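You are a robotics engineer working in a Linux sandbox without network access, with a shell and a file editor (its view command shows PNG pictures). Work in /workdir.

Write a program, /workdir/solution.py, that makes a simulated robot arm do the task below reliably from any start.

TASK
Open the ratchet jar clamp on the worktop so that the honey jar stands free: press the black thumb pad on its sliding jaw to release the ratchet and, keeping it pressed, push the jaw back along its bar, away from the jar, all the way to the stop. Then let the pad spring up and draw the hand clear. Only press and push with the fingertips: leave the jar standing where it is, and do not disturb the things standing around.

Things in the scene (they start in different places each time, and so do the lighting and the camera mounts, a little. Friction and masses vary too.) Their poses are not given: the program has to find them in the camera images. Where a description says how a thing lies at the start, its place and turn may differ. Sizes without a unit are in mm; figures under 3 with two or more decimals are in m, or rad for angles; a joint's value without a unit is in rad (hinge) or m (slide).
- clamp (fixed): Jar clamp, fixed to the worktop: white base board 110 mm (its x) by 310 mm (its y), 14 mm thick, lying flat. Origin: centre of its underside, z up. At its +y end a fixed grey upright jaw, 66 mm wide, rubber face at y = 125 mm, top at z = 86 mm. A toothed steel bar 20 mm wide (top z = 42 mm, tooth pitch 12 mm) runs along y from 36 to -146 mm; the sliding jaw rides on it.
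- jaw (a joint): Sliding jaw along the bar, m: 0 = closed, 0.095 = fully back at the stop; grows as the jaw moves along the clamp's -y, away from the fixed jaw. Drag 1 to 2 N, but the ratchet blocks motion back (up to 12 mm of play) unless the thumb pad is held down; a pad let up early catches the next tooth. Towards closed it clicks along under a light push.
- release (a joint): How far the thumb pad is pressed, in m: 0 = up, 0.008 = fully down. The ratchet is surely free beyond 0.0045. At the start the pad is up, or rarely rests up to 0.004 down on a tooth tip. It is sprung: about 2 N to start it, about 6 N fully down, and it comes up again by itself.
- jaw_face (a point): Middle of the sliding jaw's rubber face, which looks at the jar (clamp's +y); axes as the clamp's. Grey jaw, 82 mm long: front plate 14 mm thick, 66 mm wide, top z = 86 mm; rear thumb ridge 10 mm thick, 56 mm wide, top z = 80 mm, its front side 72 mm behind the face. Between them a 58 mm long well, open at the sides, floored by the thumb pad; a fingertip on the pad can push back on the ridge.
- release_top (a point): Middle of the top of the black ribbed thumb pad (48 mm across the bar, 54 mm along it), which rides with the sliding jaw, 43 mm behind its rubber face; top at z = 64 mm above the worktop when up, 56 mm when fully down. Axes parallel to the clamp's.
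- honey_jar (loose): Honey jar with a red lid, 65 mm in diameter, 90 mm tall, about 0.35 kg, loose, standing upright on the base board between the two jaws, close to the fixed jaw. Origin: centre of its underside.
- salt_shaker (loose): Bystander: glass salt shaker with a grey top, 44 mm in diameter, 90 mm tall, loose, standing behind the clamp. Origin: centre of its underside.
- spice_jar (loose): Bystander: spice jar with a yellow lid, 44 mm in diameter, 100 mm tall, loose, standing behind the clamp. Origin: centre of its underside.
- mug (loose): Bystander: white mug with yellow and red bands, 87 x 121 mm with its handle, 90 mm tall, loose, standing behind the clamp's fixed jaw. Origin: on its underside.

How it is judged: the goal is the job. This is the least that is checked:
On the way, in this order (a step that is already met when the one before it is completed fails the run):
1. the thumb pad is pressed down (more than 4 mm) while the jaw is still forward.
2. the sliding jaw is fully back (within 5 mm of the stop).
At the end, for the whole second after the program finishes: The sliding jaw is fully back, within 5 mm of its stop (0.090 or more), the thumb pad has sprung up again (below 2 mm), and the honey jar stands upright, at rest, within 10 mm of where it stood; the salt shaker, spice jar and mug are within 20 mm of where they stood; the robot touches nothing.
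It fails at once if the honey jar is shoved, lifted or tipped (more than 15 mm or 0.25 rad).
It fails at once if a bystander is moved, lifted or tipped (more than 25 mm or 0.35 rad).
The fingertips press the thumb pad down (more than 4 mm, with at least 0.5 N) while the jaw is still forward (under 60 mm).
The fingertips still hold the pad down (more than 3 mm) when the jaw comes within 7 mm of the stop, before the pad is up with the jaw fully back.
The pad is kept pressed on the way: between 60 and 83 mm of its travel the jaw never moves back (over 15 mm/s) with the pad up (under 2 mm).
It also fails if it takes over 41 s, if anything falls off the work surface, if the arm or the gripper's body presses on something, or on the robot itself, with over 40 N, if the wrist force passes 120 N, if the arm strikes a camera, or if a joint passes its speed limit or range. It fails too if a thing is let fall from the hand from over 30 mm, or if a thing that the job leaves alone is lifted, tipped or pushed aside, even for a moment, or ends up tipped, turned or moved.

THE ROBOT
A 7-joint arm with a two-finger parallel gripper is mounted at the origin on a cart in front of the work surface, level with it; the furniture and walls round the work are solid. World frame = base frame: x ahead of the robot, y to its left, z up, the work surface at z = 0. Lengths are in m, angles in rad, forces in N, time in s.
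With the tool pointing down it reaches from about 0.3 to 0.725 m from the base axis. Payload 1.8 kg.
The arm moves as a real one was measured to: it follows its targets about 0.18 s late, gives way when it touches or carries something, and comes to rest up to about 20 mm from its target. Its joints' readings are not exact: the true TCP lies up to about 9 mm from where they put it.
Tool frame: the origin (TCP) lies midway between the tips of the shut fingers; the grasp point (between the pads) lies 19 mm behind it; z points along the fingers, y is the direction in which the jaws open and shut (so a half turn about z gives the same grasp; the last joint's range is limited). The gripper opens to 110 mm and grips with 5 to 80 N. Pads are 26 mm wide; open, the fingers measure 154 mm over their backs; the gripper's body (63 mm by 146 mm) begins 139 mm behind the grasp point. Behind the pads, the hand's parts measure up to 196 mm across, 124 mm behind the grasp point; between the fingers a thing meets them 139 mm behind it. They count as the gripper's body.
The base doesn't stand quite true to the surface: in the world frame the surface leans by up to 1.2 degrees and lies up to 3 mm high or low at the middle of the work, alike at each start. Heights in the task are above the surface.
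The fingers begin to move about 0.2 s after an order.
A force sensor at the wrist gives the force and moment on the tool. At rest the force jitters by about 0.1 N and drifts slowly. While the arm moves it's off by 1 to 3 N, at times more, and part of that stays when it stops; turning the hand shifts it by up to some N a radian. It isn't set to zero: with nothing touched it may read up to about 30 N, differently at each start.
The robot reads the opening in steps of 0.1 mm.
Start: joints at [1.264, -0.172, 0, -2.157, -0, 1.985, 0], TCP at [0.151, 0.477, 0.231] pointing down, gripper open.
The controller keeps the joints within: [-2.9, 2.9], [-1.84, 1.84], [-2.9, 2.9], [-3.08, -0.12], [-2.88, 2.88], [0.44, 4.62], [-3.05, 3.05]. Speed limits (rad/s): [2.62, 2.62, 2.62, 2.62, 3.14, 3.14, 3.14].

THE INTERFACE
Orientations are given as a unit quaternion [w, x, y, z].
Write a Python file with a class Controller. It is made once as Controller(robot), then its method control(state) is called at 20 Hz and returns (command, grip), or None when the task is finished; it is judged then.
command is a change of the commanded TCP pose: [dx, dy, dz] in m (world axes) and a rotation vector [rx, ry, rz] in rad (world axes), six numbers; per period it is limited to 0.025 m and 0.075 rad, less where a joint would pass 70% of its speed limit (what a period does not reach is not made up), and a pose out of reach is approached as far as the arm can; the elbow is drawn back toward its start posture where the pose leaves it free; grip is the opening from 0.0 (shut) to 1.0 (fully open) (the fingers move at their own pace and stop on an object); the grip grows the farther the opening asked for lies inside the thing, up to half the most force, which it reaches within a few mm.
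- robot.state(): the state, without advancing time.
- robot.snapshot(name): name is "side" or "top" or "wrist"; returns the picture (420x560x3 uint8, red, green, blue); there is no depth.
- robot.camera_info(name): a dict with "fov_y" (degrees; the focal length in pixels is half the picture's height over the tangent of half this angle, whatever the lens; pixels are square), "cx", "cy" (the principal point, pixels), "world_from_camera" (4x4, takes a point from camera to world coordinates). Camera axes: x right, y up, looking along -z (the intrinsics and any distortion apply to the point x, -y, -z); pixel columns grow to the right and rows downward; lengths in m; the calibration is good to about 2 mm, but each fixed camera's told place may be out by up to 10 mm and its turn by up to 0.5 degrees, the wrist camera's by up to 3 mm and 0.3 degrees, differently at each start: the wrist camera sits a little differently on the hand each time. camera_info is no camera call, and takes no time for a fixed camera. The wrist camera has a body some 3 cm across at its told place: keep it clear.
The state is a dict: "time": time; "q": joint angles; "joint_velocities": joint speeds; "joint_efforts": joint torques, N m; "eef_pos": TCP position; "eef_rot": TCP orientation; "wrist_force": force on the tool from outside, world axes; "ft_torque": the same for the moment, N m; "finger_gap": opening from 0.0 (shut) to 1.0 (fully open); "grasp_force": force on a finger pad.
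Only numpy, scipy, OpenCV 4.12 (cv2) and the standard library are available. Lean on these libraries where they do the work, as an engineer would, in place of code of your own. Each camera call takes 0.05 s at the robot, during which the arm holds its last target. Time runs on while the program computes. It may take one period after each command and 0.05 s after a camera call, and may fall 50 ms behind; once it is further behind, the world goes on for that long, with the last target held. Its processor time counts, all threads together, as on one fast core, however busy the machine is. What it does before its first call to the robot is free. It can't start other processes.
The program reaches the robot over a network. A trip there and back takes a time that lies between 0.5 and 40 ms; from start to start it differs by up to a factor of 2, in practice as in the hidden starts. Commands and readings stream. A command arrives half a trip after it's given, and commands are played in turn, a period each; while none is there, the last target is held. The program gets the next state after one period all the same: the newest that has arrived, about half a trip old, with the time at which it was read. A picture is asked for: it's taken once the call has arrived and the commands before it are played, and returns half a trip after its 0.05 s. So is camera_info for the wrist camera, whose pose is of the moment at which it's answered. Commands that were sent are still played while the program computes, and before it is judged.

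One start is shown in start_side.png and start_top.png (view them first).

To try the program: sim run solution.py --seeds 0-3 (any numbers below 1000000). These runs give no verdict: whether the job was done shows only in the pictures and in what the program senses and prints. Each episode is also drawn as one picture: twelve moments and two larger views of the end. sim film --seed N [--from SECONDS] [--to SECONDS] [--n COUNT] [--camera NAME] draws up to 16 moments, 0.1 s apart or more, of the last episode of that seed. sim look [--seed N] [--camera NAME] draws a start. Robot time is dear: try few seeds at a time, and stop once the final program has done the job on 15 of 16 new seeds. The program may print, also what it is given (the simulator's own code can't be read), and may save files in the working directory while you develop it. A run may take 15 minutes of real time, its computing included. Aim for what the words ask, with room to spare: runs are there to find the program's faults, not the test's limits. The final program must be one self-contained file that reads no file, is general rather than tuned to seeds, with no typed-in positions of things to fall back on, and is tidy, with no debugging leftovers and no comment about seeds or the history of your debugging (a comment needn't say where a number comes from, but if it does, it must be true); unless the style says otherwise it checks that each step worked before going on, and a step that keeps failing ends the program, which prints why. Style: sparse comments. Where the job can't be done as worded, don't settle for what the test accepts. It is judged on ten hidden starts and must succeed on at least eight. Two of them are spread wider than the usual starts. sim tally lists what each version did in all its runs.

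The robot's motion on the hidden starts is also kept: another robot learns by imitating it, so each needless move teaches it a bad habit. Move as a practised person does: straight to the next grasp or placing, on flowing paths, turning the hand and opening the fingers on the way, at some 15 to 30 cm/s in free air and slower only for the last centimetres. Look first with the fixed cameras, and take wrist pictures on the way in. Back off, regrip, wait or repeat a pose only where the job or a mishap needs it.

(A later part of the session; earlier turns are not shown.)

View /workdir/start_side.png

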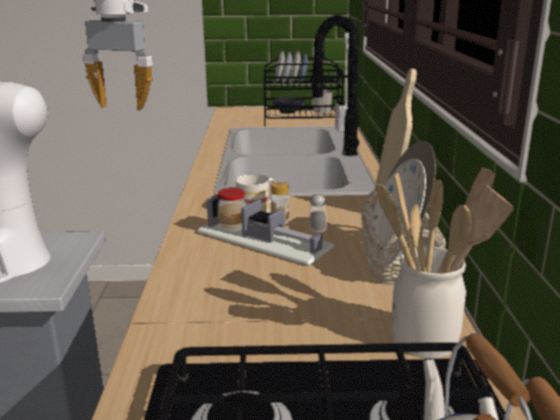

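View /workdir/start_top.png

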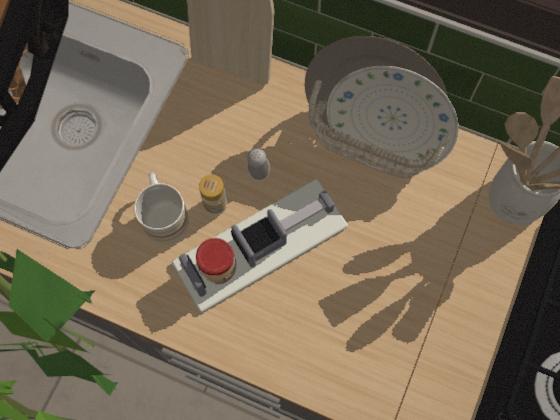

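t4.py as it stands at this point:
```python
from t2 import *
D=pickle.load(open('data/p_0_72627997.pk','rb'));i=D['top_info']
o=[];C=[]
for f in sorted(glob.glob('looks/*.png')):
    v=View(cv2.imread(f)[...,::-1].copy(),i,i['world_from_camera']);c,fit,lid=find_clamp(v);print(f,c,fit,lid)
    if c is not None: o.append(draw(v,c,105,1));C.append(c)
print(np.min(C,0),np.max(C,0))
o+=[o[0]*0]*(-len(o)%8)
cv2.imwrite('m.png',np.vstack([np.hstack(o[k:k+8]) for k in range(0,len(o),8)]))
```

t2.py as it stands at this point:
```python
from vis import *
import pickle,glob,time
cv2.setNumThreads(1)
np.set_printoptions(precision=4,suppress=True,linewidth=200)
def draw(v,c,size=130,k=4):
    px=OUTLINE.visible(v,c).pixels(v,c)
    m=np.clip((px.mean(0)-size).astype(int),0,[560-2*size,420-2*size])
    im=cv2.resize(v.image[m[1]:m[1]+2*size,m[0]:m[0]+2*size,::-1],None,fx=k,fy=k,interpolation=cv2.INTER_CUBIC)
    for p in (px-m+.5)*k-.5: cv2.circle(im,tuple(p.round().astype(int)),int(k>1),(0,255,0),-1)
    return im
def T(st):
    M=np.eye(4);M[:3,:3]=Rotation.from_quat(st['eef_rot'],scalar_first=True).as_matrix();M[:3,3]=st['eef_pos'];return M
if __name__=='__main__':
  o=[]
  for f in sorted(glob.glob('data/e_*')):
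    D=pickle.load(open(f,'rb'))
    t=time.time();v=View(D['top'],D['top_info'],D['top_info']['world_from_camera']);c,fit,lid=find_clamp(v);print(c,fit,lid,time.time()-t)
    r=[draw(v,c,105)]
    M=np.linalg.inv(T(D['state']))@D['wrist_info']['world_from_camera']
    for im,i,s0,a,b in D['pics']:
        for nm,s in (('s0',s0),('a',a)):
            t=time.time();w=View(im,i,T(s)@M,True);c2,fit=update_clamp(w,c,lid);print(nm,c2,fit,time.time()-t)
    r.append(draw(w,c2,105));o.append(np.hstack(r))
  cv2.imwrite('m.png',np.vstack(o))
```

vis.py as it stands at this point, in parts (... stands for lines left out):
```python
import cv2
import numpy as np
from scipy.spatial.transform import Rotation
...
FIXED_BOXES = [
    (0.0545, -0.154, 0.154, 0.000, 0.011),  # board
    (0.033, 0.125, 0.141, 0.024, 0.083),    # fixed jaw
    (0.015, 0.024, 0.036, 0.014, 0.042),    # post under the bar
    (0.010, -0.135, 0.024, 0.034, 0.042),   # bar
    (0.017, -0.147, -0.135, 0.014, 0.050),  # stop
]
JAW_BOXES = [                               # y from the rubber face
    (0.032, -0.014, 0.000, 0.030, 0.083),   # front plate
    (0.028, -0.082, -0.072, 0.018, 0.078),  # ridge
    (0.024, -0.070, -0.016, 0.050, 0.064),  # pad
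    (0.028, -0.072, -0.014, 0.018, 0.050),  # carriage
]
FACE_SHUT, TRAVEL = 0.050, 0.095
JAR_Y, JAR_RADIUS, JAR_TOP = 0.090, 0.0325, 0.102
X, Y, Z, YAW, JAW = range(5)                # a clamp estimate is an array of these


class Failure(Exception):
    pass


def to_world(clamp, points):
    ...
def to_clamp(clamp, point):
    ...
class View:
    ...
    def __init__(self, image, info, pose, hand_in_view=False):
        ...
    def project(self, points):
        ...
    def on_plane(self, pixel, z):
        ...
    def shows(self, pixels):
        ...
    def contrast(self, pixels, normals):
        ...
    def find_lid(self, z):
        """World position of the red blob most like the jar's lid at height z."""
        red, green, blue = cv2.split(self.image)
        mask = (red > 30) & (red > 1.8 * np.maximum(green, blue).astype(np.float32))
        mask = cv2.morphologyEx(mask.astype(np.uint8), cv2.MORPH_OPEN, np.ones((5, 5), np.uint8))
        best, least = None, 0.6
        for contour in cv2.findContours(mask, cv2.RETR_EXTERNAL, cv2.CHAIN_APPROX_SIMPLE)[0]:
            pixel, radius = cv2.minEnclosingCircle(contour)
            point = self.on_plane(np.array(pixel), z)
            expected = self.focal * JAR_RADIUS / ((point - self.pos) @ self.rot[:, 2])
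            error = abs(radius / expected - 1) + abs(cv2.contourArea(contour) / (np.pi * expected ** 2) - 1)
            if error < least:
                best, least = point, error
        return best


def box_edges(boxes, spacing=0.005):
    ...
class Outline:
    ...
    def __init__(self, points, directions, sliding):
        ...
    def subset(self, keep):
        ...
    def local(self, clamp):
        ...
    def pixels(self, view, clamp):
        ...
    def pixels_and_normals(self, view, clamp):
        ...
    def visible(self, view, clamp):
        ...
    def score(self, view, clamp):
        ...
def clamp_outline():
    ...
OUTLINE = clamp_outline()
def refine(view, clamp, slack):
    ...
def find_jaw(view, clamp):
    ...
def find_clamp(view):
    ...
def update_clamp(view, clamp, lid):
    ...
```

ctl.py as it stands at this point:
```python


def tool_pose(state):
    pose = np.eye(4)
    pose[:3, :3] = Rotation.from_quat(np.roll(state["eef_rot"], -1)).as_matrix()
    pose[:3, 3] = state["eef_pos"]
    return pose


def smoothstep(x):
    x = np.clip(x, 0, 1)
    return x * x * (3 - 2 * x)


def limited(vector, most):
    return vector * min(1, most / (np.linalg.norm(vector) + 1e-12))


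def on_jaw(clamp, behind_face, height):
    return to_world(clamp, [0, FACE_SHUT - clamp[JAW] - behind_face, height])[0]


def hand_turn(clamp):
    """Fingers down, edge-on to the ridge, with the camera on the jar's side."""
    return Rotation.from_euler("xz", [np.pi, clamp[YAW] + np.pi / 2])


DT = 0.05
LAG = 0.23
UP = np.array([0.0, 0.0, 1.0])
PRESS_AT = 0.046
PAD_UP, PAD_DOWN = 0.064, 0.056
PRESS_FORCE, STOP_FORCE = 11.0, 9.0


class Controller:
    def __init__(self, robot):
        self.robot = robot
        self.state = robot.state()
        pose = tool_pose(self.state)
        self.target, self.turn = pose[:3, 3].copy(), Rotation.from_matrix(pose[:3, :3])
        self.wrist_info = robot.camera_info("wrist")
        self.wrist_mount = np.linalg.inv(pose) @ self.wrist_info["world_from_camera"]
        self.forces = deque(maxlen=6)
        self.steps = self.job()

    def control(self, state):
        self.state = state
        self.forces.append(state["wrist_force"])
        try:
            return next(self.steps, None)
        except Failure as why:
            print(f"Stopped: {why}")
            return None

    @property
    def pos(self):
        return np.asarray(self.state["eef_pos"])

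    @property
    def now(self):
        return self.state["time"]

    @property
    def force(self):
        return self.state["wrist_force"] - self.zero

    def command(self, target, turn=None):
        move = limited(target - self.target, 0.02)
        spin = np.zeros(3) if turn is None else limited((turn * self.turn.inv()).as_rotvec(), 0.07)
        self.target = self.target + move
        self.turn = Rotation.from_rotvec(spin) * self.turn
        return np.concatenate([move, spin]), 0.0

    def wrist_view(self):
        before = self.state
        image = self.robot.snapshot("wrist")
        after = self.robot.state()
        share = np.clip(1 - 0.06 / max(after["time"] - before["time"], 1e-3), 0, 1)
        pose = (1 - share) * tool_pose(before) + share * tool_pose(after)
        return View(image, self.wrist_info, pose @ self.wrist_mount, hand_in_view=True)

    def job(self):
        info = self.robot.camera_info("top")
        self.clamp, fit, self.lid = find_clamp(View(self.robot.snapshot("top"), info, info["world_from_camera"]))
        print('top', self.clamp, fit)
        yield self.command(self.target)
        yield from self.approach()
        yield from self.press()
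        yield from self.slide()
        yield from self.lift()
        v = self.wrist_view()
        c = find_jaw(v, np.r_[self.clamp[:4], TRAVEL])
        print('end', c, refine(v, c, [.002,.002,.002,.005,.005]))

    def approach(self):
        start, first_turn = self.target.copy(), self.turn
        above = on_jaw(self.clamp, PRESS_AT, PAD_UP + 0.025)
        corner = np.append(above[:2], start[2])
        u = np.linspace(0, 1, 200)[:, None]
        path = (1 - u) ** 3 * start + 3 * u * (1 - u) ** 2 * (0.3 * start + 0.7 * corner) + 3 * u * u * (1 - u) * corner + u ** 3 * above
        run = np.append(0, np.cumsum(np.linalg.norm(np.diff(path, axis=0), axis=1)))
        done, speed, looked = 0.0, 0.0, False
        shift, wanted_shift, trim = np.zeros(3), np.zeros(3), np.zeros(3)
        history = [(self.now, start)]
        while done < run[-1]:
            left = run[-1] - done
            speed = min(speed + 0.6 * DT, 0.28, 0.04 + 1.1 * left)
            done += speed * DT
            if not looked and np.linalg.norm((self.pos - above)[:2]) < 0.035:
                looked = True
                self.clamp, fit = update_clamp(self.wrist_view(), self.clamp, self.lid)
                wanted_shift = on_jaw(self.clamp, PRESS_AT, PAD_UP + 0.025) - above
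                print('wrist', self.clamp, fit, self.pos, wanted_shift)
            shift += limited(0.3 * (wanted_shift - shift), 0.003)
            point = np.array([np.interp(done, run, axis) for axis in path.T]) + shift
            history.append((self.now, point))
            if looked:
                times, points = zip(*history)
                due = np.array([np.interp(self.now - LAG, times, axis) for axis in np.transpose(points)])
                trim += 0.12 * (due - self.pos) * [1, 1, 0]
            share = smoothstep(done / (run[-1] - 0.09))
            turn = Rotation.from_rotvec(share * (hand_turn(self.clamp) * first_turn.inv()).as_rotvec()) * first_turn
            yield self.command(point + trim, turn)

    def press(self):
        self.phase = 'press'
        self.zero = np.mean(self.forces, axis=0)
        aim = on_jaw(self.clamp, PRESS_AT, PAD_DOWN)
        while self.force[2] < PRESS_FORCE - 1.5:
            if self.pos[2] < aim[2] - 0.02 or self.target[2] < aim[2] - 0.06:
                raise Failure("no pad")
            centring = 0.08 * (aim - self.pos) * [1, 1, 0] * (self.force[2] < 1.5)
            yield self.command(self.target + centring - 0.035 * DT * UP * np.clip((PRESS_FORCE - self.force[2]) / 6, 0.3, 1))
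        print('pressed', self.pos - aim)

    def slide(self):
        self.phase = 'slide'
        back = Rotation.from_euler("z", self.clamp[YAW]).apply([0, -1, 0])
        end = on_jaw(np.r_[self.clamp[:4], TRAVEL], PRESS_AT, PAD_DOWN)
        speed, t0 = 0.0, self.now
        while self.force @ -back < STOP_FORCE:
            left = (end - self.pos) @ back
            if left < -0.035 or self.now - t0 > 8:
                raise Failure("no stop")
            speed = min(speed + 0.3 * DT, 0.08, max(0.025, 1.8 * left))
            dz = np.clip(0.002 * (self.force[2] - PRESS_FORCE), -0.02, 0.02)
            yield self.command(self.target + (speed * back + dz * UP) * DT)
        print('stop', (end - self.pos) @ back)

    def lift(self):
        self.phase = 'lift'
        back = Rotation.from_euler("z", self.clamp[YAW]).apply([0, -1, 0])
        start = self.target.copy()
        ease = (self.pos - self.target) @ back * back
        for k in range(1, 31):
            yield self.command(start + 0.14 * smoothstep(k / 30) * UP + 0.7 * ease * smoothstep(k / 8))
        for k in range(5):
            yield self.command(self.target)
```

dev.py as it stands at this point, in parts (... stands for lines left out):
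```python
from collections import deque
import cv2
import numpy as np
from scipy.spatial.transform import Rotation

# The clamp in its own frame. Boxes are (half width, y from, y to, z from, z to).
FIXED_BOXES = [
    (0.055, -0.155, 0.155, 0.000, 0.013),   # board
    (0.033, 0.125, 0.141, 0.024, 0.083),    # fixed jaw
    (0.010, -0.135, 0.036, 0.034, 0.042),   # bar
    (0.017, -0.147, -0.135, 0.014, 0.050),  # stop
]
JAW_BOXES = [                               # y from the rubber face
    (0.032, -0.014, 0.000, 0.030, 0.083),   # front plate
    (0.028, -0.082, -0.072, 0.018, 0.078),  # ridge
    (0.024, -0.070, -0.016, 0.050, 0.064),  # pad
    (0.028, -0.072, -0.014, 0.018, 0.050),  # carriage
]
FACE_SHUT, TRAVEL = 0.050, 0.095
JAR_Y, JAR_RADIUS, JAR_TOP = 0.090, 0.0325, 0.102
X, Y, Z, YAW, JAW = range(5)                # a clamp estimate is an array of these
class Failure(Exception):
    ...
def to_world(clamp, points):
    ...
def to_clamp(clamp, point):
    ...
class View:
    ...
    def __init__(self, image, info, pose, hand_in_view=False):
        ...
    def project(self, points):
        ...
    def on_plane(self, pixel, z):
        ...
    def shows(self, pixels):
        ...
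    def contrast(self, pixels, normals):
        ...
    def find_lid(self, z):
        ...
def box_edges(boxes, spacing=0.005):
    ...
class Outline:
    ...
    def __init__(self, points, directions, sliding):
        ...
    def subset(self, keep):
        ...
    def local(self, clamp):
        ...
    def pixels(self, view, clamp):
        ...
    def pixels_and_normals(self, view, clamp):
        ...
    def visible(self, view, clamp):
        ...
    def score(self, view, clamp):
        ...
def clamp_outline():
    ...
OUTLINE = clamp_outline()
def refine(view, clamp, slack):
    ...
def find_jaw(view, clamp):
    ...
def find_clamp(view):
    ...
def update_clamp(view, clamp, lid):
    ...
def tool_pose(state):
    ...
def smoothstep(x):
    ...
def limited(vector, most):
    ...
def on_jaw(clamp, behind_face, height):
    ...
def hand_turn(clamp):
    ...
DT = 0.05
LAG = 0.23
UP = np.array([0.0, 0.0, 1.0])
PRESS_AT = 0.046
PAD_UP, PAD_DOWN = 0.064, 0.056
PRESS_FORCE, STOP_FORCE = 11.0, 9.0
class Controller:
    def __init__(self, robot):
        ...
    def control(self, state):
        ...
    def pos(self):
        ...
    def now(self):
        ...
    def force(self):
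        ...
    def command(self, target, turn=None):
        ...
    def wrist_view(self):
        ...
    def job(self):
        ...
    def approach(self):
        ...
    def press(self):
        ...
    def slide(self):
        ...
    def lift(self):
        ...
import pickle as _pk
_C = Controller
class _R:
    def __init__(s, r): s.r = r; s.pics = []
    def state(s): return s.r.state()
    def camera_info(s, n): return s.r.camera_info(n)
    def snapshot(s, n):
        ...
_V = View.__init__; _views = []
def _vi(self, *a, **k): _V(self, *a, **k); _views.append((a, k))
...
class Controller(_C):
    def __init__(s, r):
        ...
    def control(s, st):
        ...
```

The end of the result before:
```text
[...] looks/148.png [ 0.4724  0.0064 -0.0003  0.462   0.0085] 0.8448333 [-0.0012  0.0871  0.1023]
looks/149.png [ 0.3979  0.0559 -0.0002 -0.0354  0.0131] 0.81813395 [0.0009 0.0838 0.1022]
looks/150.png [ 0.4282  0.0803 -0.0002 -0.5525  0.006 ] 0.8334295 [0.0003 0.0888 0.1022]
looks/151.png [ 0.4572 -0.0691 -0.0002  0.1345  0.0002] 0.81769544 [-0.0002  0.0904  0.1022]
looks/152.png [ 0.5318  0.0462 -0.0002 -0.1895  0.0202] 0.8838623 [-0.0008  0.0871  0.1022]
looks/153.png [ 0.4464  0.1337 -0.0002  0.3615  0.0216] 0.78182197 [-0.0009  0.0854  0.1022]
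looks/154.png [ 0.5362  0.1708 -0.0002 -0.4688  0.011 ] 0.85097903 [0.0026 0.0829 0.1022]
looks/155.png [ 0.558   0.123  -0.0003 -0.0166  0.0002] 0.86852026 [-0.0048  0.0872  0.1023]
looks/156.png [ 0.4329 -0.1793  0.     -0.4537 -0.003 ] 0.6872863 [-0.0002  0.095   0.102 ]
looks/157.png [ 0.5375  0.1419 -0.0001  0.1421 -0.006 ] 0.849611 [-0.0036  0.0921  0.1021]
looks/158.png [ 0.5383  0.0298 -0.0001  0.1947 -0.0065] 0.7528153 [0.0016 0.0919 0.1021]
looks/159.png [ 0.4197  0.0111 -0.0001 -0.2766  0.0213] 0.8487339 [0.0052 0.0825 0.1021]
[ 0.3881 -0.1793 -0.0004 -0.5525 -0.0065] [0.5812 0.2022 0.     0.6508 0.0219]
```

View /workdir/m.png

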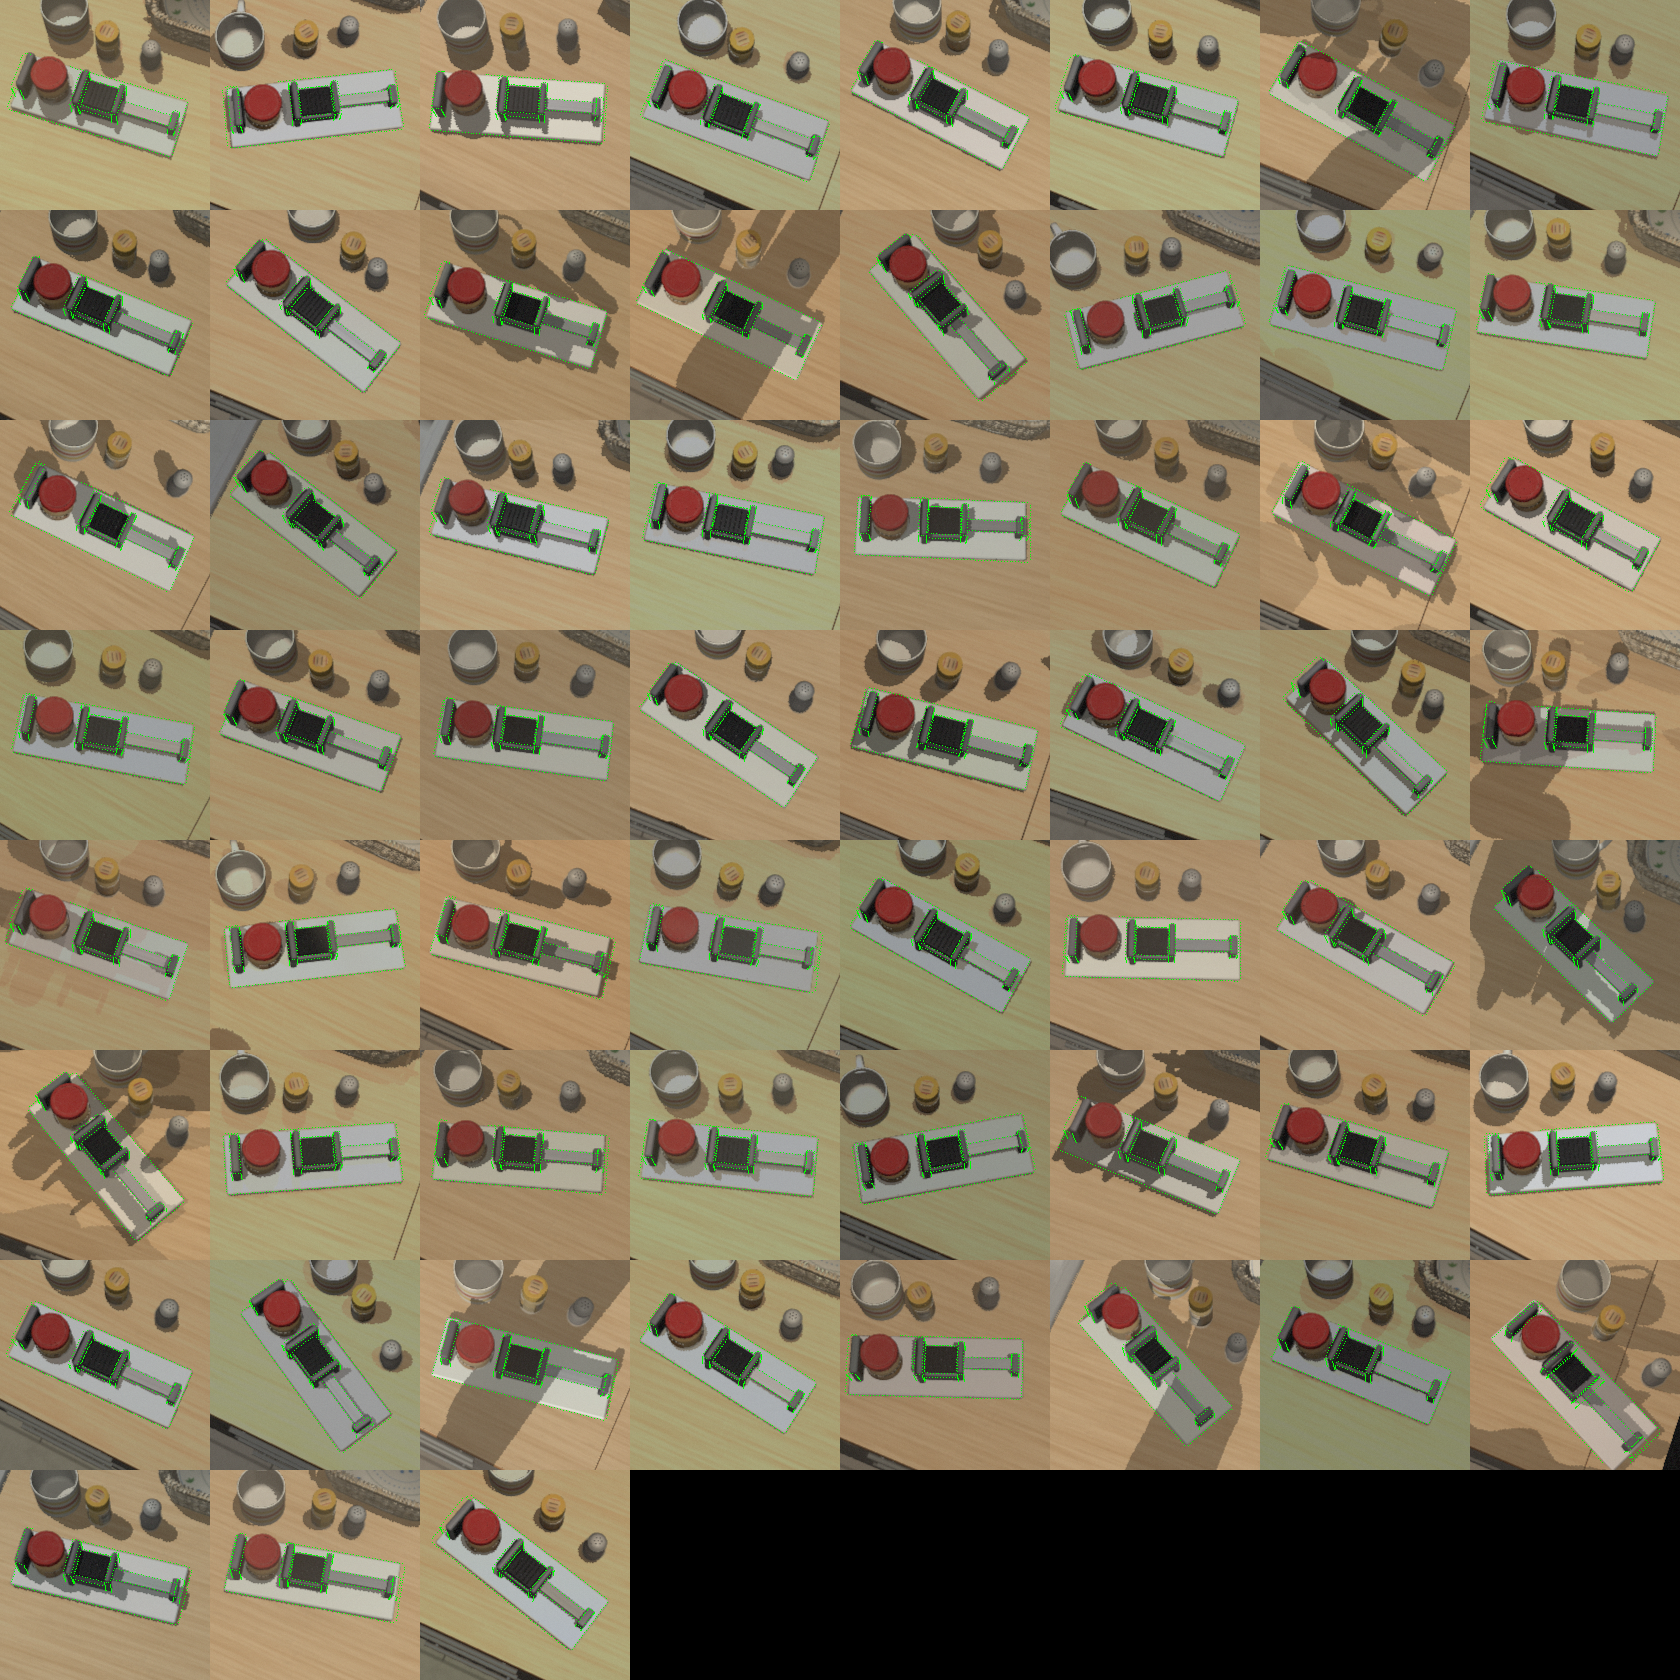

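```bash
cd /workdir; python3 - <<'E'
s=open('vis.py').read()
s=s.replace("""        red, green, blue = cv2.split(self.image)
        mask = (red > 30) & (red > 1.8 * np.maximum(green, blue).astype(np.float32))
""","""        red, green, blue = cv2.split(cv2.blur(self.image, (3, 3)).astype(np.float32))
        mask = (red > 1.3 * green + 5) & (red - green > 3 * np.abs(green - blue))
""")
open('vis.py','w').write(s)
import cv2,numpy as np
o=[]
for n in (115,136,151,158):
    im=cv2.imread(f'looks/{n}.png');b,g,r=cv2.split(cv2.blur(im,(3,3)).astype('f'));m=(r>1.3*g+5)&(r-g>3*abs(g-b));print(np.median(im[m],0))
    o.append(np.vstack([im,np.dstack([m*255]*3).astype('uint8')]))
cv2.imwrite('m2.png',np.hstack(o))
E
python3 t4.py | awk '/None|115|^\[/'; python3 t2.py
```

View /workdir/m2.png

```text
[ 65.  75. 140.]
[ 59.  67. 136.]
[ 59.  67. 144.]
[ 59.  68. 141.]
looks/115.png [ 0.4475  0.0683 -0.0002  0.0379  0.0022] 0.73643154 [-0.002   0.0843  0.1022]
[ 0.3882 -0.1794 -0.0004 -0.5529 -0.0066] [0.5812 0.2021 0.     0.6449 0.022 ]
[ 0.472   0.0725 -0.0001  0.7014  0.0141] 0.90243334 [-0.004   0.0883  0.1021] 0.16200876235961914
s0 [ 0.472   0.0725 -0.0001  0.7014  0.0141] 0.0 0.00905919075012207
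a [ 0.472   0.0725 -0.0001  0.7014  0.0141] 0.0 0.0036497116088867188
s0 [ 0.4774  0.0578 -0.0022  0.7024  0.0146] 0.8382645 0.010167121887207031
a [ 0.4897  0.0434 -0.0037  0.727   0.0147] 0.7835214 0.01031637191772461
s0 [ 0.4799  0.0539 -0.0017  0.7063  0.0171] 0.82020867 0.010364532470703125
a [ 0.4829  0.0501 -0.0051  0.7228  0.0167] 0.7768882 0.010466337203979492
s0 [ 0.4808  0.0528 -0.0026  0.7137  0.0168] 0.7639413 0.010640382766723633
a [ 0.4807  0.0528 -0.0026  0.7135  0.0169] 0.7638498 0.010566473007202148
[ 0.4647  0.0643  0.     -0.2473  0.0042] 0.89329547 [-0.0011  0.0903  0.102 ] 0.13317251205444336
s0 [ 0.4572  0.0616  0.0004 -0.2535  0.0075] 0.8899721 0.010318279266357422
a [ 0.4717  0.0411 -0.0015 -0.2537  0.0071] 0.8866262 0.009033918380737305
s0 [ 0.4566  0.0595  0.0012 -0.2421  0.0074] 0.9021016 0.008989334106445312
a [ 0.4665  0.0435 -0.0042 -0.2406  0.0069] 0.89579755 0.0062100887298583984
s0 [ 0.4583  0.0554 -0.0024 -0.2359  0.006 ] 0.88777703 0.005265951156616211
a [ 0.461   0.0514 -0.0065 -0.2364  0.0065] 0.9139307 0.0052106380462646484
s0 [ 0.459   0.0548 -0.0029 -0.2347  0.0067] 0.9055772 0.005044460296630859
a [ 0.459   0.0548 -0.003  -0.235   0.0068] 0.9063329 0.005360126495361328
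```

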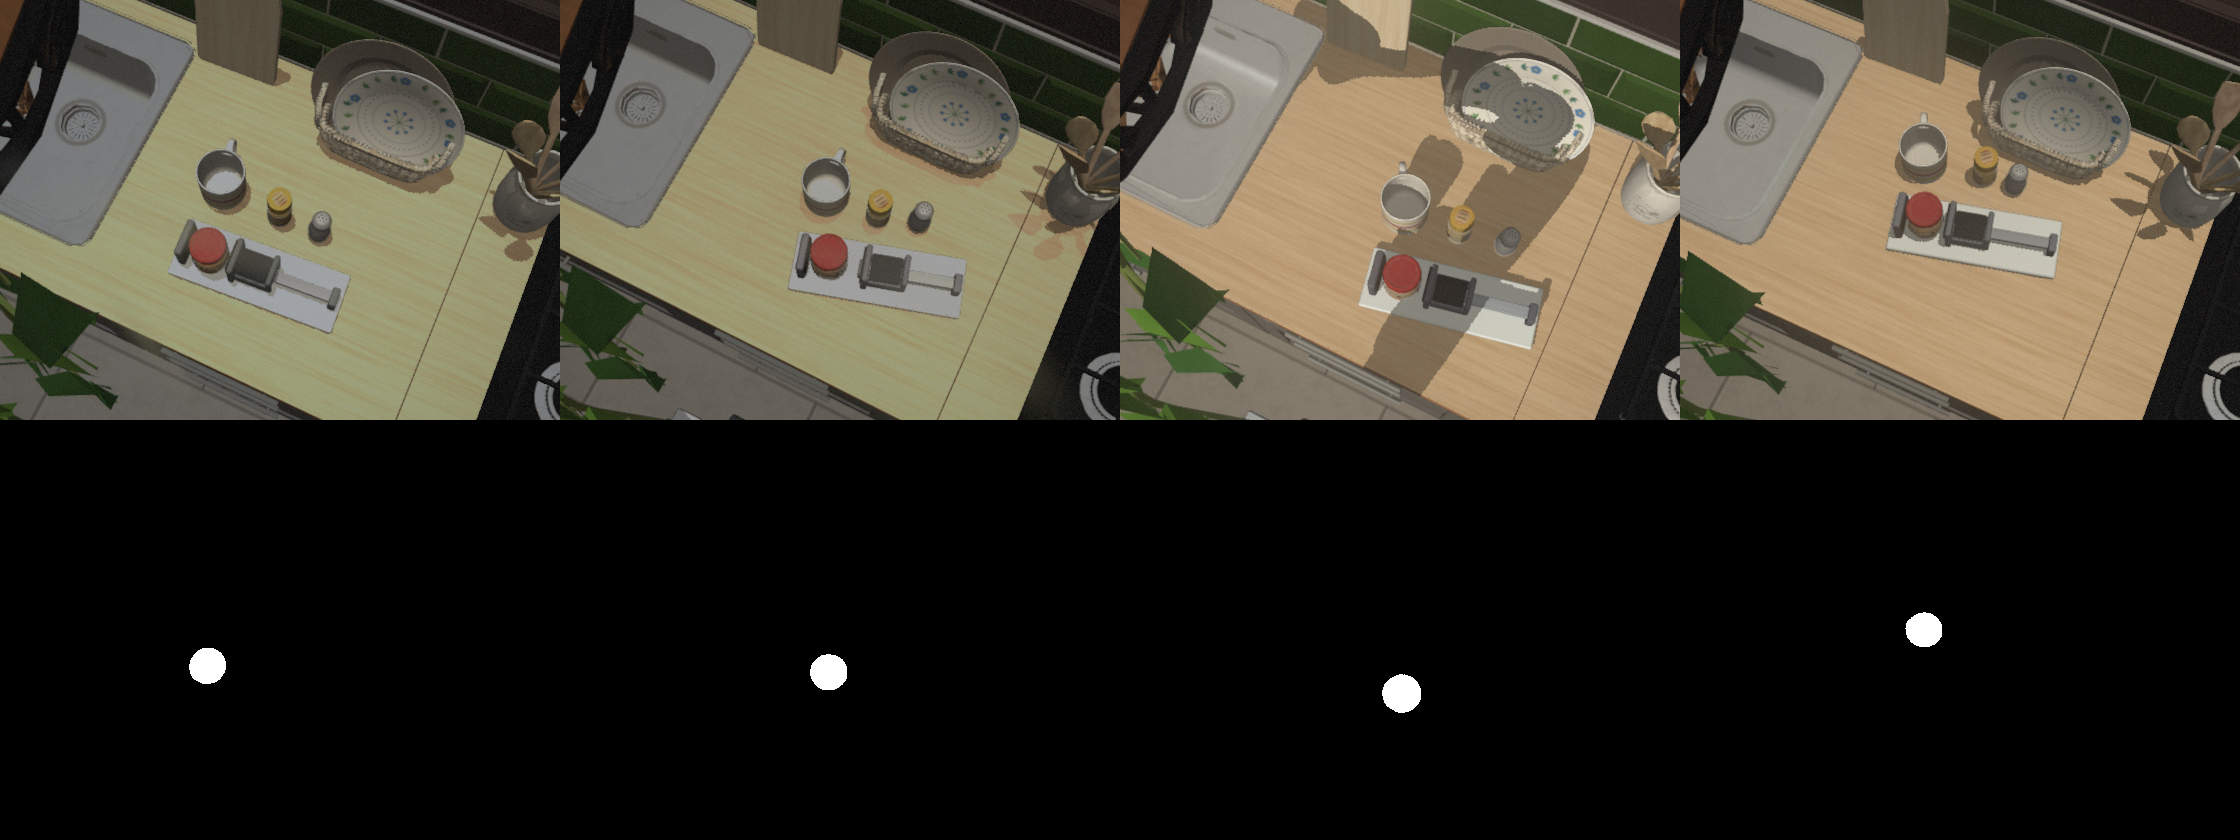

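```bash
cd /workdir; cat > ctl.py <<'E'


def tool_pose(state):
    pose = np.eye(4)
    pose[:3, :3] = Rotation.from_quat(np.roll(state["eef_rot"], -1)).as_matrix()
    pose[:3, 3] = state["eef_pos"]
    return pose


def smoothstep(x):
    x = np.clip(x, 0, 1)
    return x * x * (3 - 2 * x)


def limited(vector, most):
    return vector * min(1, most / (np.linalg.norm(vector) + 1e-12))


def on_pad(clamp, height):
    return to_world(clamp, [0, FACE_SHUT - clamp[JAW] - PRESS_BEHIND_FACE, height])[0]


def backwards(clamp):
    return np.array([np.sin(clamp[YAW]), -np.cos(clamp[YAW]), 0])


def hand_turn(clamp):
    """Fingers down, edge-on to the ridge, with the camera on the jar's side."""
    return Rotation.from_euler("xz", [np.pi, clamp[YAW] + np.pi / 2])


def swoop(start, end):
    """A curve that sets off level and arrives from above, and the distance along it."""
    corner = np.append(end[:2], start[2])
    u = np.linspace(0, 1, 200)[:, None]
    path = ((1 - u) ** 3 * start + 3 * u * (1 - u) ** 2 * (0.3 * start + 0.7 * corner)
            + 3 * u ** 2 * (1 - u) * corner + u ** 3 * end)
    return path, np.append(0, np.cumsum(np.linalg.norm(np.diff(path, axis=0), axis=1)))


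class Controller:
    def __init__(self, robot):
        self.robot = robot
        self.state = robot.state()
        pose = tool_pose(self.state)
        self.target, self.turn = pose[:3, 3].copy(), Rotation.from_matrix(pose[:3, :3])
        self.wrist_info = robot.camera_info("wrist")
        self.wrist_mount = np.linalg.inv(pose) @ self.wrist_info["world_from_camera"]
        self.recent = deque(maxlen=5)
        self.zero = np.zeros(3)
        self.clamp = self.lid = None
        self.steps = self.job()

    def control(self, state):
        self.state = state
        self.recent.append(state)
        try:
            return next(self.steps, None)
        except Failure as why:
            print(f"Stopped: {why}")
            return None

    @property
    def pos(self):
        return np.asarray(self.state["eef_pos"])

    @property
    def force(self):
        return self.state["wrist_force"] - self.zero

    def command(self, target, turn=None):
        move = limited(target - self.target, 0.02)
        spin = np.zeros(3) if turn is None else limited((turn * self.turn.inv()).as_rotvec(), 0.07)
        self.target = self.target + move
        self.turn = Rotation.from_rotvec(spin) * self.turn
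        return np.concatenate([move, spin]), 0.0

    def job(self):
        self.look_from_top()
        for attempt in range(ATTEMPTS):
            yield from self.approach(look=attempt == 0)
            try:
                yield from self.press()
                yield from self.slide()
            except Failure as why:
                print(f"Attempt {attempt + 1}: {why}")
            yield from self.lift()
            self.inspect()
            if self.clamp[JAW] > TRAVEL - 0.005:
                print(f"Done: the jaw is seen {1000 * self.clamp[JAW]:.0f} mm back")
                return
        raise Failure(f"the jaw is only {1000 * self.clamp[JAW]:.0f} mm back after {ATTEMPTS} attempts")

    def look_from_top(self):
        info = self.robot.camera_info("top")
        for _ in range(ATTEMPTS):
            view = View(self.robot.snapshot("top"), info, np.asarray(info["world_from_camera"]))
            self.clamp, fit, self.lid = find_clamp(view)
            if fit > GOOD_FIT:
                return
        raise Failure("the top camera does not show the clamp")

    def wrist_view(self):
        before = self.state
        image = self.robot.snapshot("wrist")
        after = self.robot.state()
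        share = np.clip(1 - PICTURE_AGE / max(after["time"] - before["time"], 1e-3), 0, 1)
        pose = (1 - share) * tool_pose(before) + share * tool_pose(after)
        return View(image, self.wrist_info, pose @ self.wrist_mount, hand_in_view=True)

    def inspect(self):
        """Measure the jaw's position from above."""
        for _ in range(ATTEMPTS):
            view = self.wrist_view()
            clamp, fit = refine(view, find_jaw(view, self.clamp), [0.004, 0.004, 0.004, 0.01, 0.005])
            if fit > GOOD_FIT:
                self.clamp = clamp
                return
            self.state = self.robot.state()
        raise Failure("the wrist camera does not show where the jaw is")

    def approach(self, look):
        """Swing to just above the pad, correcting the aim with a wrist picture on the way."""
        end, first_turn = on_pad(self.clamp, ABOVE_PAD), self.turn
        path, run = swoop(self.target, end)
        done, speed, misses, next_look = 0.0, 0.0, 0, 0.0
        shift, trim, expected = np.zeros(3), np.zeros(3), self.target.copy()
        last_time = self.state["time"]
        while done < run[-1]:
            now = self.state["time"]
            left = run[-1] - done
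            near = np.linalg.norm((self.pos - end)[:2]) < 0.03
            if look and (near or left < 0.05) and now >= next_look:
                clamp, fit = update_clamp(self.wrist_view(), self.clamp, self.lid)
                if fit > GOOD_FIT:
                    self.clamp, look = clamp, False
                else:
                    misses, next_look = misses + 1, now + 0.4
                    if misses == ATTEMPTS:
                        raise Failure("the wrist camera does not show the clamp")
            correction = on_pad(self.clamp, ABOVE_PAD) - end - shift
            shift += limited(0.4 * correction, 0.004)
            speed = min(speed + 0.7 * DT, CRUISE, TOUCH_SPEED + 1.4 * left)
            if left < 0.04 and (look or np.linalg.norm(correction) > 0.008):
                speed = 0.0
            done += speed * DT
            point = np.array([np.interp(done, run, axis) for axis in path.T]) + shift
            # The arm settles off its target: trim out what its lag does not explain.
            expected += (point - expected) * min(1, (now - last_time) / (LAG + DT))
            last_time = now
            if left < 0.1:
                trim += 0.08 * (expected - self.pos) * LEVEL
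            share = smoothstep(done / max(run[-1] - 0.1, 0.02))
            spin = (hand_turn(self.clamp) * first_turn.inv()).as_rotvec()
            yield self.command(point + trim, Rotation.from_rotvec(share * spin) * first_turn)

    def press(self):
        """Go down until the pad bottoms out."""
        self.zero = np.mean([state["wrist_force"] for state in self.recent], axis=0)
        aim = on_pad(self.clamp, PAD_DOWN)
        while self.force[2] < PRESS_FORCE - 3:
            if self.pos[2] < aim[2] - 0.018 or self.target[2] < aim[2] - 0.06:
                raise Failure("the fingers found no pad to press")
            touching = self.force[2] > 2
            centring = 0 if touching else 0.06 * (aim - self.pos) * LEVEL
            yield self.command(self.target + centring - (0.7 if touching else 1) * TOUCH_SPEED * DT * UP)
        if self.pos[2] > aim[2] + 0.016:
            raise Failure("the fingers met something above the pad")

    def slide(self):
        """Keep the pad down and take the jaw back until it meets the stop."""
        back, start, first_target, first_jaw = backwards(self.clamp), self.pos, self.target, self.clamp[JAW]
        speed, deadline = 0.0, self.state["time"] + 6
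        while True:
            jaw = first_jaw + (self.pos - start) @ back
            self.clamp[JAW] = min(jaw, TRAVEL)
            resistance = -self.force @ back
            stalled = (self.pos - self.recent[1]["eef_pos"]) @ back < 0.0015
            pushed = (self.target - first_target) @ back > 0.03
            if (stalled and pushed and resistance > STOP_FORCE) or resistance > 2.5 * STOP_FORCE:
                break
            if jaw > TRAVEL + 0.04 or self.state["time"] > deadline:
                raise Failure("no stop was felt")
            wanted = np.clip(2.0 * (TRAVEL - jaw), TOUCH_SPEED, SLIDE_SPEED)
            speed = min(speed + 0.4 * DT, wanted if self.force[2] > PAD_HELD_FORCE else 0.01)
            excess = self.force[2] - np.clip(self.force[2], PRESS_FORCE, PRESS_FORCE + 4)
            yield self.command(self.target + (speed * back + np.clip(0.004 * excess, -0.025, 0.025) * UP) * DT)
        if jaw < TRAVEL - 0.01:
            raise Failure("the jaw stuck short of the stop")

    def lift(self):
        """Rise clear, leaning lightly towards the stop until the pad is up."""
        back, start = backwards(self.clamp), self.target
        ease = max((start - self.pos) @ back - 0.004, 0) * back
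        rise = (self.clamp[Z] + CLEAR_HEIGHT - start[2]) * UP
        for step in range(1, 28):
            yield self.command(start + smoothstep(step / 22) * rise - smoothstep(step / 5) * ease)
        if self.pos[2] < self.clamp[Z] + CLEAR_HEIGHT - 0.04:
            raise Failure("the hand did not come clear")
E
python3 - <<'E'
s=open('vis.py').read()
s=s.replace('''X, Y, Z, YAW, JAW = range(5)                # a clamp estimate is an array of these
''','''PAD_DOWN, PRESS_BEHIND_FACE = 0.056, 0.042
X, Y, Z, YAW, JAW = range(5)                # a clamp estimate is an array of these

DT, LAG, PICTURE_AGE = 0.05, 0.22, 0.06
ABOVE_PAD, CLEAR_HEIGHT = 0.085, 0.18
CRUISE, SLIDE_SPEED, TOUCH_SPEED = 0.28, 0.10, 0.045
PRESS_FORCE, PAD_HELD_FORCE, STOP_FORCE = 12.0, 7.0, 6.5
GOOD_FIT = 0.55
ATTEMPTS = 3
UP, LEVEL = np.array([0.0, 0.0, 1.0]), np.array([1.0, 1.0, 0.0])
''')
open('vis.py','w').write(s)
E
cat > build.sh <<'E'
(echo '"""Open the ratchet jar clamp: press the thumb pad with the shut fingertips and slide the jaw to its stop."""'; echo "from collections import deque"; echo; cat vis.py ctl.py) > solution.py
cat solution.py wrap.py > dev.py
E
sed -i 's/getattr(s, .clamp., None)))/None if s.clamp is None else s.clamp.copy()))/' wrap.py
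cat >> wrap.py <<'E'
_rf = refine
def refine(*a):
    r = _rf(*a); print('fit', r[0], round(float(r[1]), 2)); return r
E
cat > summ.py <<'E'
import sys,pickle,os,glob
from t2 import *
np.set_printoptions(precision=1,suppress=True,linewidth=200,floatmode='fixed')
o=[]
for k in sys.argv[1:]:
    D=pickle.load(open(f'data/r_{k}.pk','rb'));L=D['log']
    P=[l for l in L if l[2]=='press'];S=[l for l in L if l[2]=='slide'];U=[l for l in L if l[2]=='lift']
    c=P[0][4];z=P[0][3];Ri=Rotation.from_euler('z',-c[3]);q=lambda l:to_clamp(c,l[0]['eef_pos'])*1e3;F=lambda l:Ri.apply(l[0]['wrist_force']-z)
    f=np.array([F(l) for l in S]);aim=np.array([0,FACE_SHUT-c[4]-PRESS_BEHIND_FACE,PAD_DOWN])*1e3
    t=[l for l in P if F(l)[2]>2][0]
    print(k,'t',np.array([P[0][0]['time'],S[0][0]['time'],U[0][0]['time'],L[-1][0]['time']]),'land',q(S[0])-aim,'touch-bottom %.1f'%(q(t)[2]-q(S[0])[2]),'feltjaw %.1f'%(c[4]*1e3+q(S[0])[1]-q(U[0])[1]),'seen %.1f'%(L[-1][4][4]*1e3),'Fz',np.array([f[:,2].min(),f[:,2].max()]),'Fy',np.array([np.median(f[:,1]),f[:,1].max()]),'dz %.1f'%(q(U[0])[2]-q(S[0])[2]),'fwd on lift %.1f'%(max(q(l)[1] for l in U if q(l)[2]<95)-q(U[0])[1]),'zero err',F(L[-1]))
    V=[View(*a,**kk) for a,kk in D['views']]
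    o.append(np.vstack([draw(V[1],c,105,2),draw(V[-1],L[-1][4],105,2)]))
cv2.imwrite('m.png',np.hstack(o))
E
sh build.sh; sim run dev.py --seeds 2-5 | tee out.txt; python3 summ.py $(awk '/key/{print $2}' out.txt)
```

View /workdir/m.png

```text
seed 2: ran (8.47 s)
  peaks (forces smoothed over 0.04 s; joint_speed as a share of its limit): {'wrist_N': 17.32, 'joint_speed': 0.2}
  printed:
    fit [ 0.4648  0.0644  0.     -0.2468  0.0044] 0.9
    fit [ 0.4599  0.0548 -0.0038 -0.2386  0.0071] 0.91
    fit [ 0.4569  0.0519 -0.0061 -0.2349  0.0916] 0.95
    Done: the jaw is seen 92 mm back
    key 74058001
seed 3: ran (8.98 s, 0.07 s of it while the program computed)
  peaks (forces smoothed over 0.04 s; joint_speed as a share of its limit): {'wrist_N': 17.22, 'joint_speed': 0.29}
  printed:
    fit [ 0.5254  0.0197 -0.0001  0.1624 -0.0037] 0.92
    fit [ 0.5253  0.0208  0.0028  0.1697 -0.0042] 0.85
    fit [0.5234 0.0168 0.0012 0.1707 0.0921] 0.91
    Done: the jaw is seen 92 mm back
    key 73207919
seed 4: ran (8.57 s)
  peaks (forces smoothed over 0.04 s; joint_speed as a share of its limit): {'wrist_N': 17.19, 'joint_speed': 0.38}
  printed:
    fit [ 0.4961 -0.0255 -0.0002  0.6158  0.0054] 0.91
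    fit [ 0.5051 -0.0315 -0.0025  0.6278  0.0084] 0.86
    fit [ 0.5034 -0.0363 -0.0025  0.6349  0.0917] 0.9
    Done: the jaw is seen 92 mm back
    key 75040368
seed 5: ran (8.48 s)
  peaks (forces smoothed over 0.04 s; joint_speed as a share of its limit): {'wrist_N': 16.68, 'joint_speed': 0.25}
  printed:
    fit [ 0.4956  0.0507 -0.0002 -0.0334  0.0092] 0.89
    fit [ 0.4995  0.0508 -0.002  -0.0249  0.0111] 0.89
    fit [ 0.4976  0.0464 -0.0032 -0.0236  0.0915] 0.95
    Done: the jaw is seen 91 mm back
    key 69336170
seed 2 drawn, picture: /workdir/pics/film_9_2.png
seed 3 drawn, picture: /workdir/pics/film_9_3.png
seed 4 drawn, picture: /workdir/pics/film_9_4.png
seed 5 drawn, picture: /workdir/pics/film_9_5.png
4 run
74058001 t [3.2 4.1 5.7 7.1] land [-0.2  1.0  6.6] touch-bottom 6.1 feltjaw 94.8 seen 91.6 Fz [10.4 16.6] Fy [2.6 7.0] dz -0.2 fwd on lift 0.0 zero err [-0.2  0.7  0.4]
73207919 t [3.5 4.6 6.2 7.6] land [ 3.5 -0.1  1.3] touch-bottom 6.6 feltjaw 92.5 seen 92.1 Fz [ 8.8 15.9] Fy [2.1 6.1] dz 0.5 fwd on lift 0.0 zero err [-0.1 -0.1  0.2]
75040368 t [3.5 4.4 5.8 7.2] land [ 3.3 -4.1  6.4] touch-bottom 6.1 feltjaw 94.1 seen 91.7 Fz [ 8.7 16.1] Fy [3.2 7.2] dz 1.1 fwd on lift 0.2 zero err [-0.6  1.0  0.4]
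69336170 t [3.2 4.2 5.7 7.1] land [4.4 0.8 5.6] touch-bottom 5.2 feltjaw 94.5 seen 91.5 Fz [ 9.6 15.6] Fy [2.6 6.4] dz 0.0 fwd on lift 0.0 zero err [-0.7  0.3 -0.1]
```

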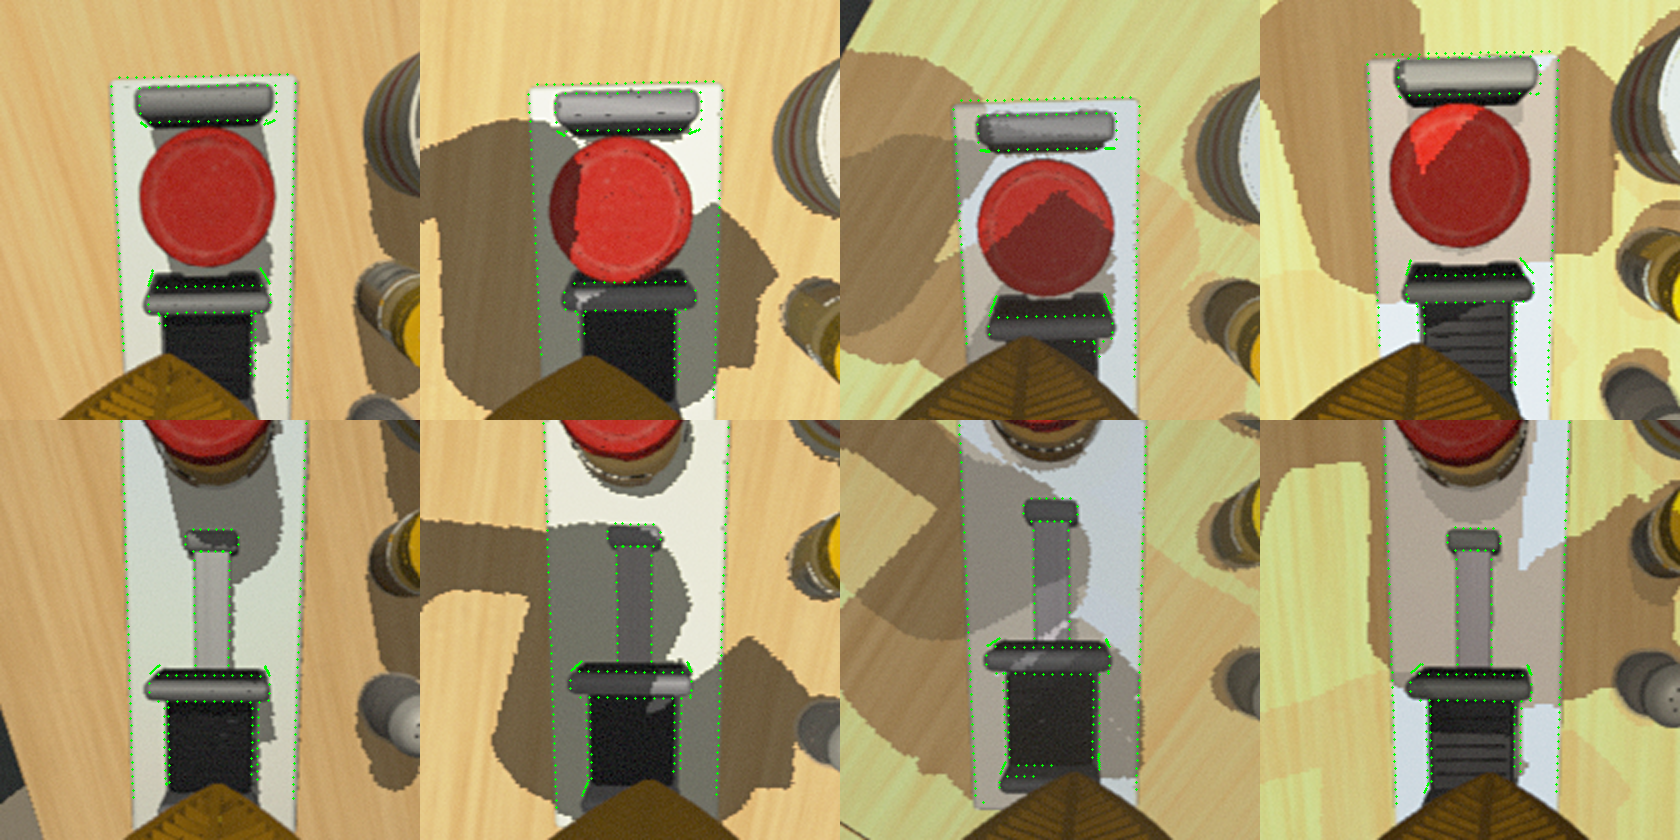

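```bash
cd /workdir; sed -i 's/FACE_SHUT, TRAVEL = 0.050, 0.095/FACE_SHUT, TRAVEL = 0.053, 0.095/' vis.py; sh build.sh
cp dev.py fault1.py; cat >> fault1.py <<'E'
_uc = update_clamp
def update_clamp(*a):
    c, f = _uc(*a); c[JAW] += 0.03; return c, f   # aims at the ridge
E
cp dev.py fault2.py; cat >> fault2.py <<'E'
_sl = _C.slide; _n = [0]
def slide(self):
    _n[0] += 1
    for c in _sl(self):
        if _n[0] == 1 and self.clamp[JAW] > 0.025: raise Failure('injected')
        yield c
_C.slide = slide
E
sim run fault1.py --seeds 6; sim run fault2.py --seeds 7;  sim film --seed 4 --from 3.6 --to 7.0 --n 6 --camera wrist
```

```text
seed 6: ran (12.16 s)
  peaks (forces smoothed over 0.04 s; joint_speed as a share of its limit): {'wrist_N': 17.48, 'joint_speed': 0.27}
  printed:
    fit [ 0.4987 -0.0808 -0.0001  0.1081  0.0131] 0.84
    fit [ 0.4993 -0.0846  0.0014  0.1122  0.0145] 0.86
    Attempt 1: the fingers met something above the pad
    fit [ 0.4974 -0.0854  0.0006  0.1109  0.0167] 0.94
    fit [ 0.4961 -0.0877  0.0004  0.1108  0.0965] 0.92
    Done: the jaw is seen 97 mm back
    key 65105183
seed 6 drawn, picture: /workdir/pics/film_10_6.png
1 run
seed 7: ran (17.28 s, 0.07 s of it while the program computed)
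  peaks (forces smoothed over 0.04 s; joint_speed as a share of its limit): {'wrist_N': 18.27, 'joint_speed': 0.2}
  printed:
    fit [ 0.4283  0.1353 -0.     -0.246   0.0032] 0.88
    fit [ 0.4308  0.1303  0.0011 -0.2418  0.0045] 0.91
    Attempt 1: injected
    fit [ 0.4307  0.1276  0.0002 -0.2385  0.0364] 0.92
    fit [ 0.4282  0.1262 -0.0006 -0.2374  0.088 ] 0.92
    fit [ 0.4278  0.1259 -0.0011 -0.2376  0.0914] 0.92
    Done: the jaw is seen 91 mm back
    key 64591991
seed 7 drawn, picture: /workdir/pics/film_11_7.png
1 run
picture: /workdir/pics/part_2_4.png
```

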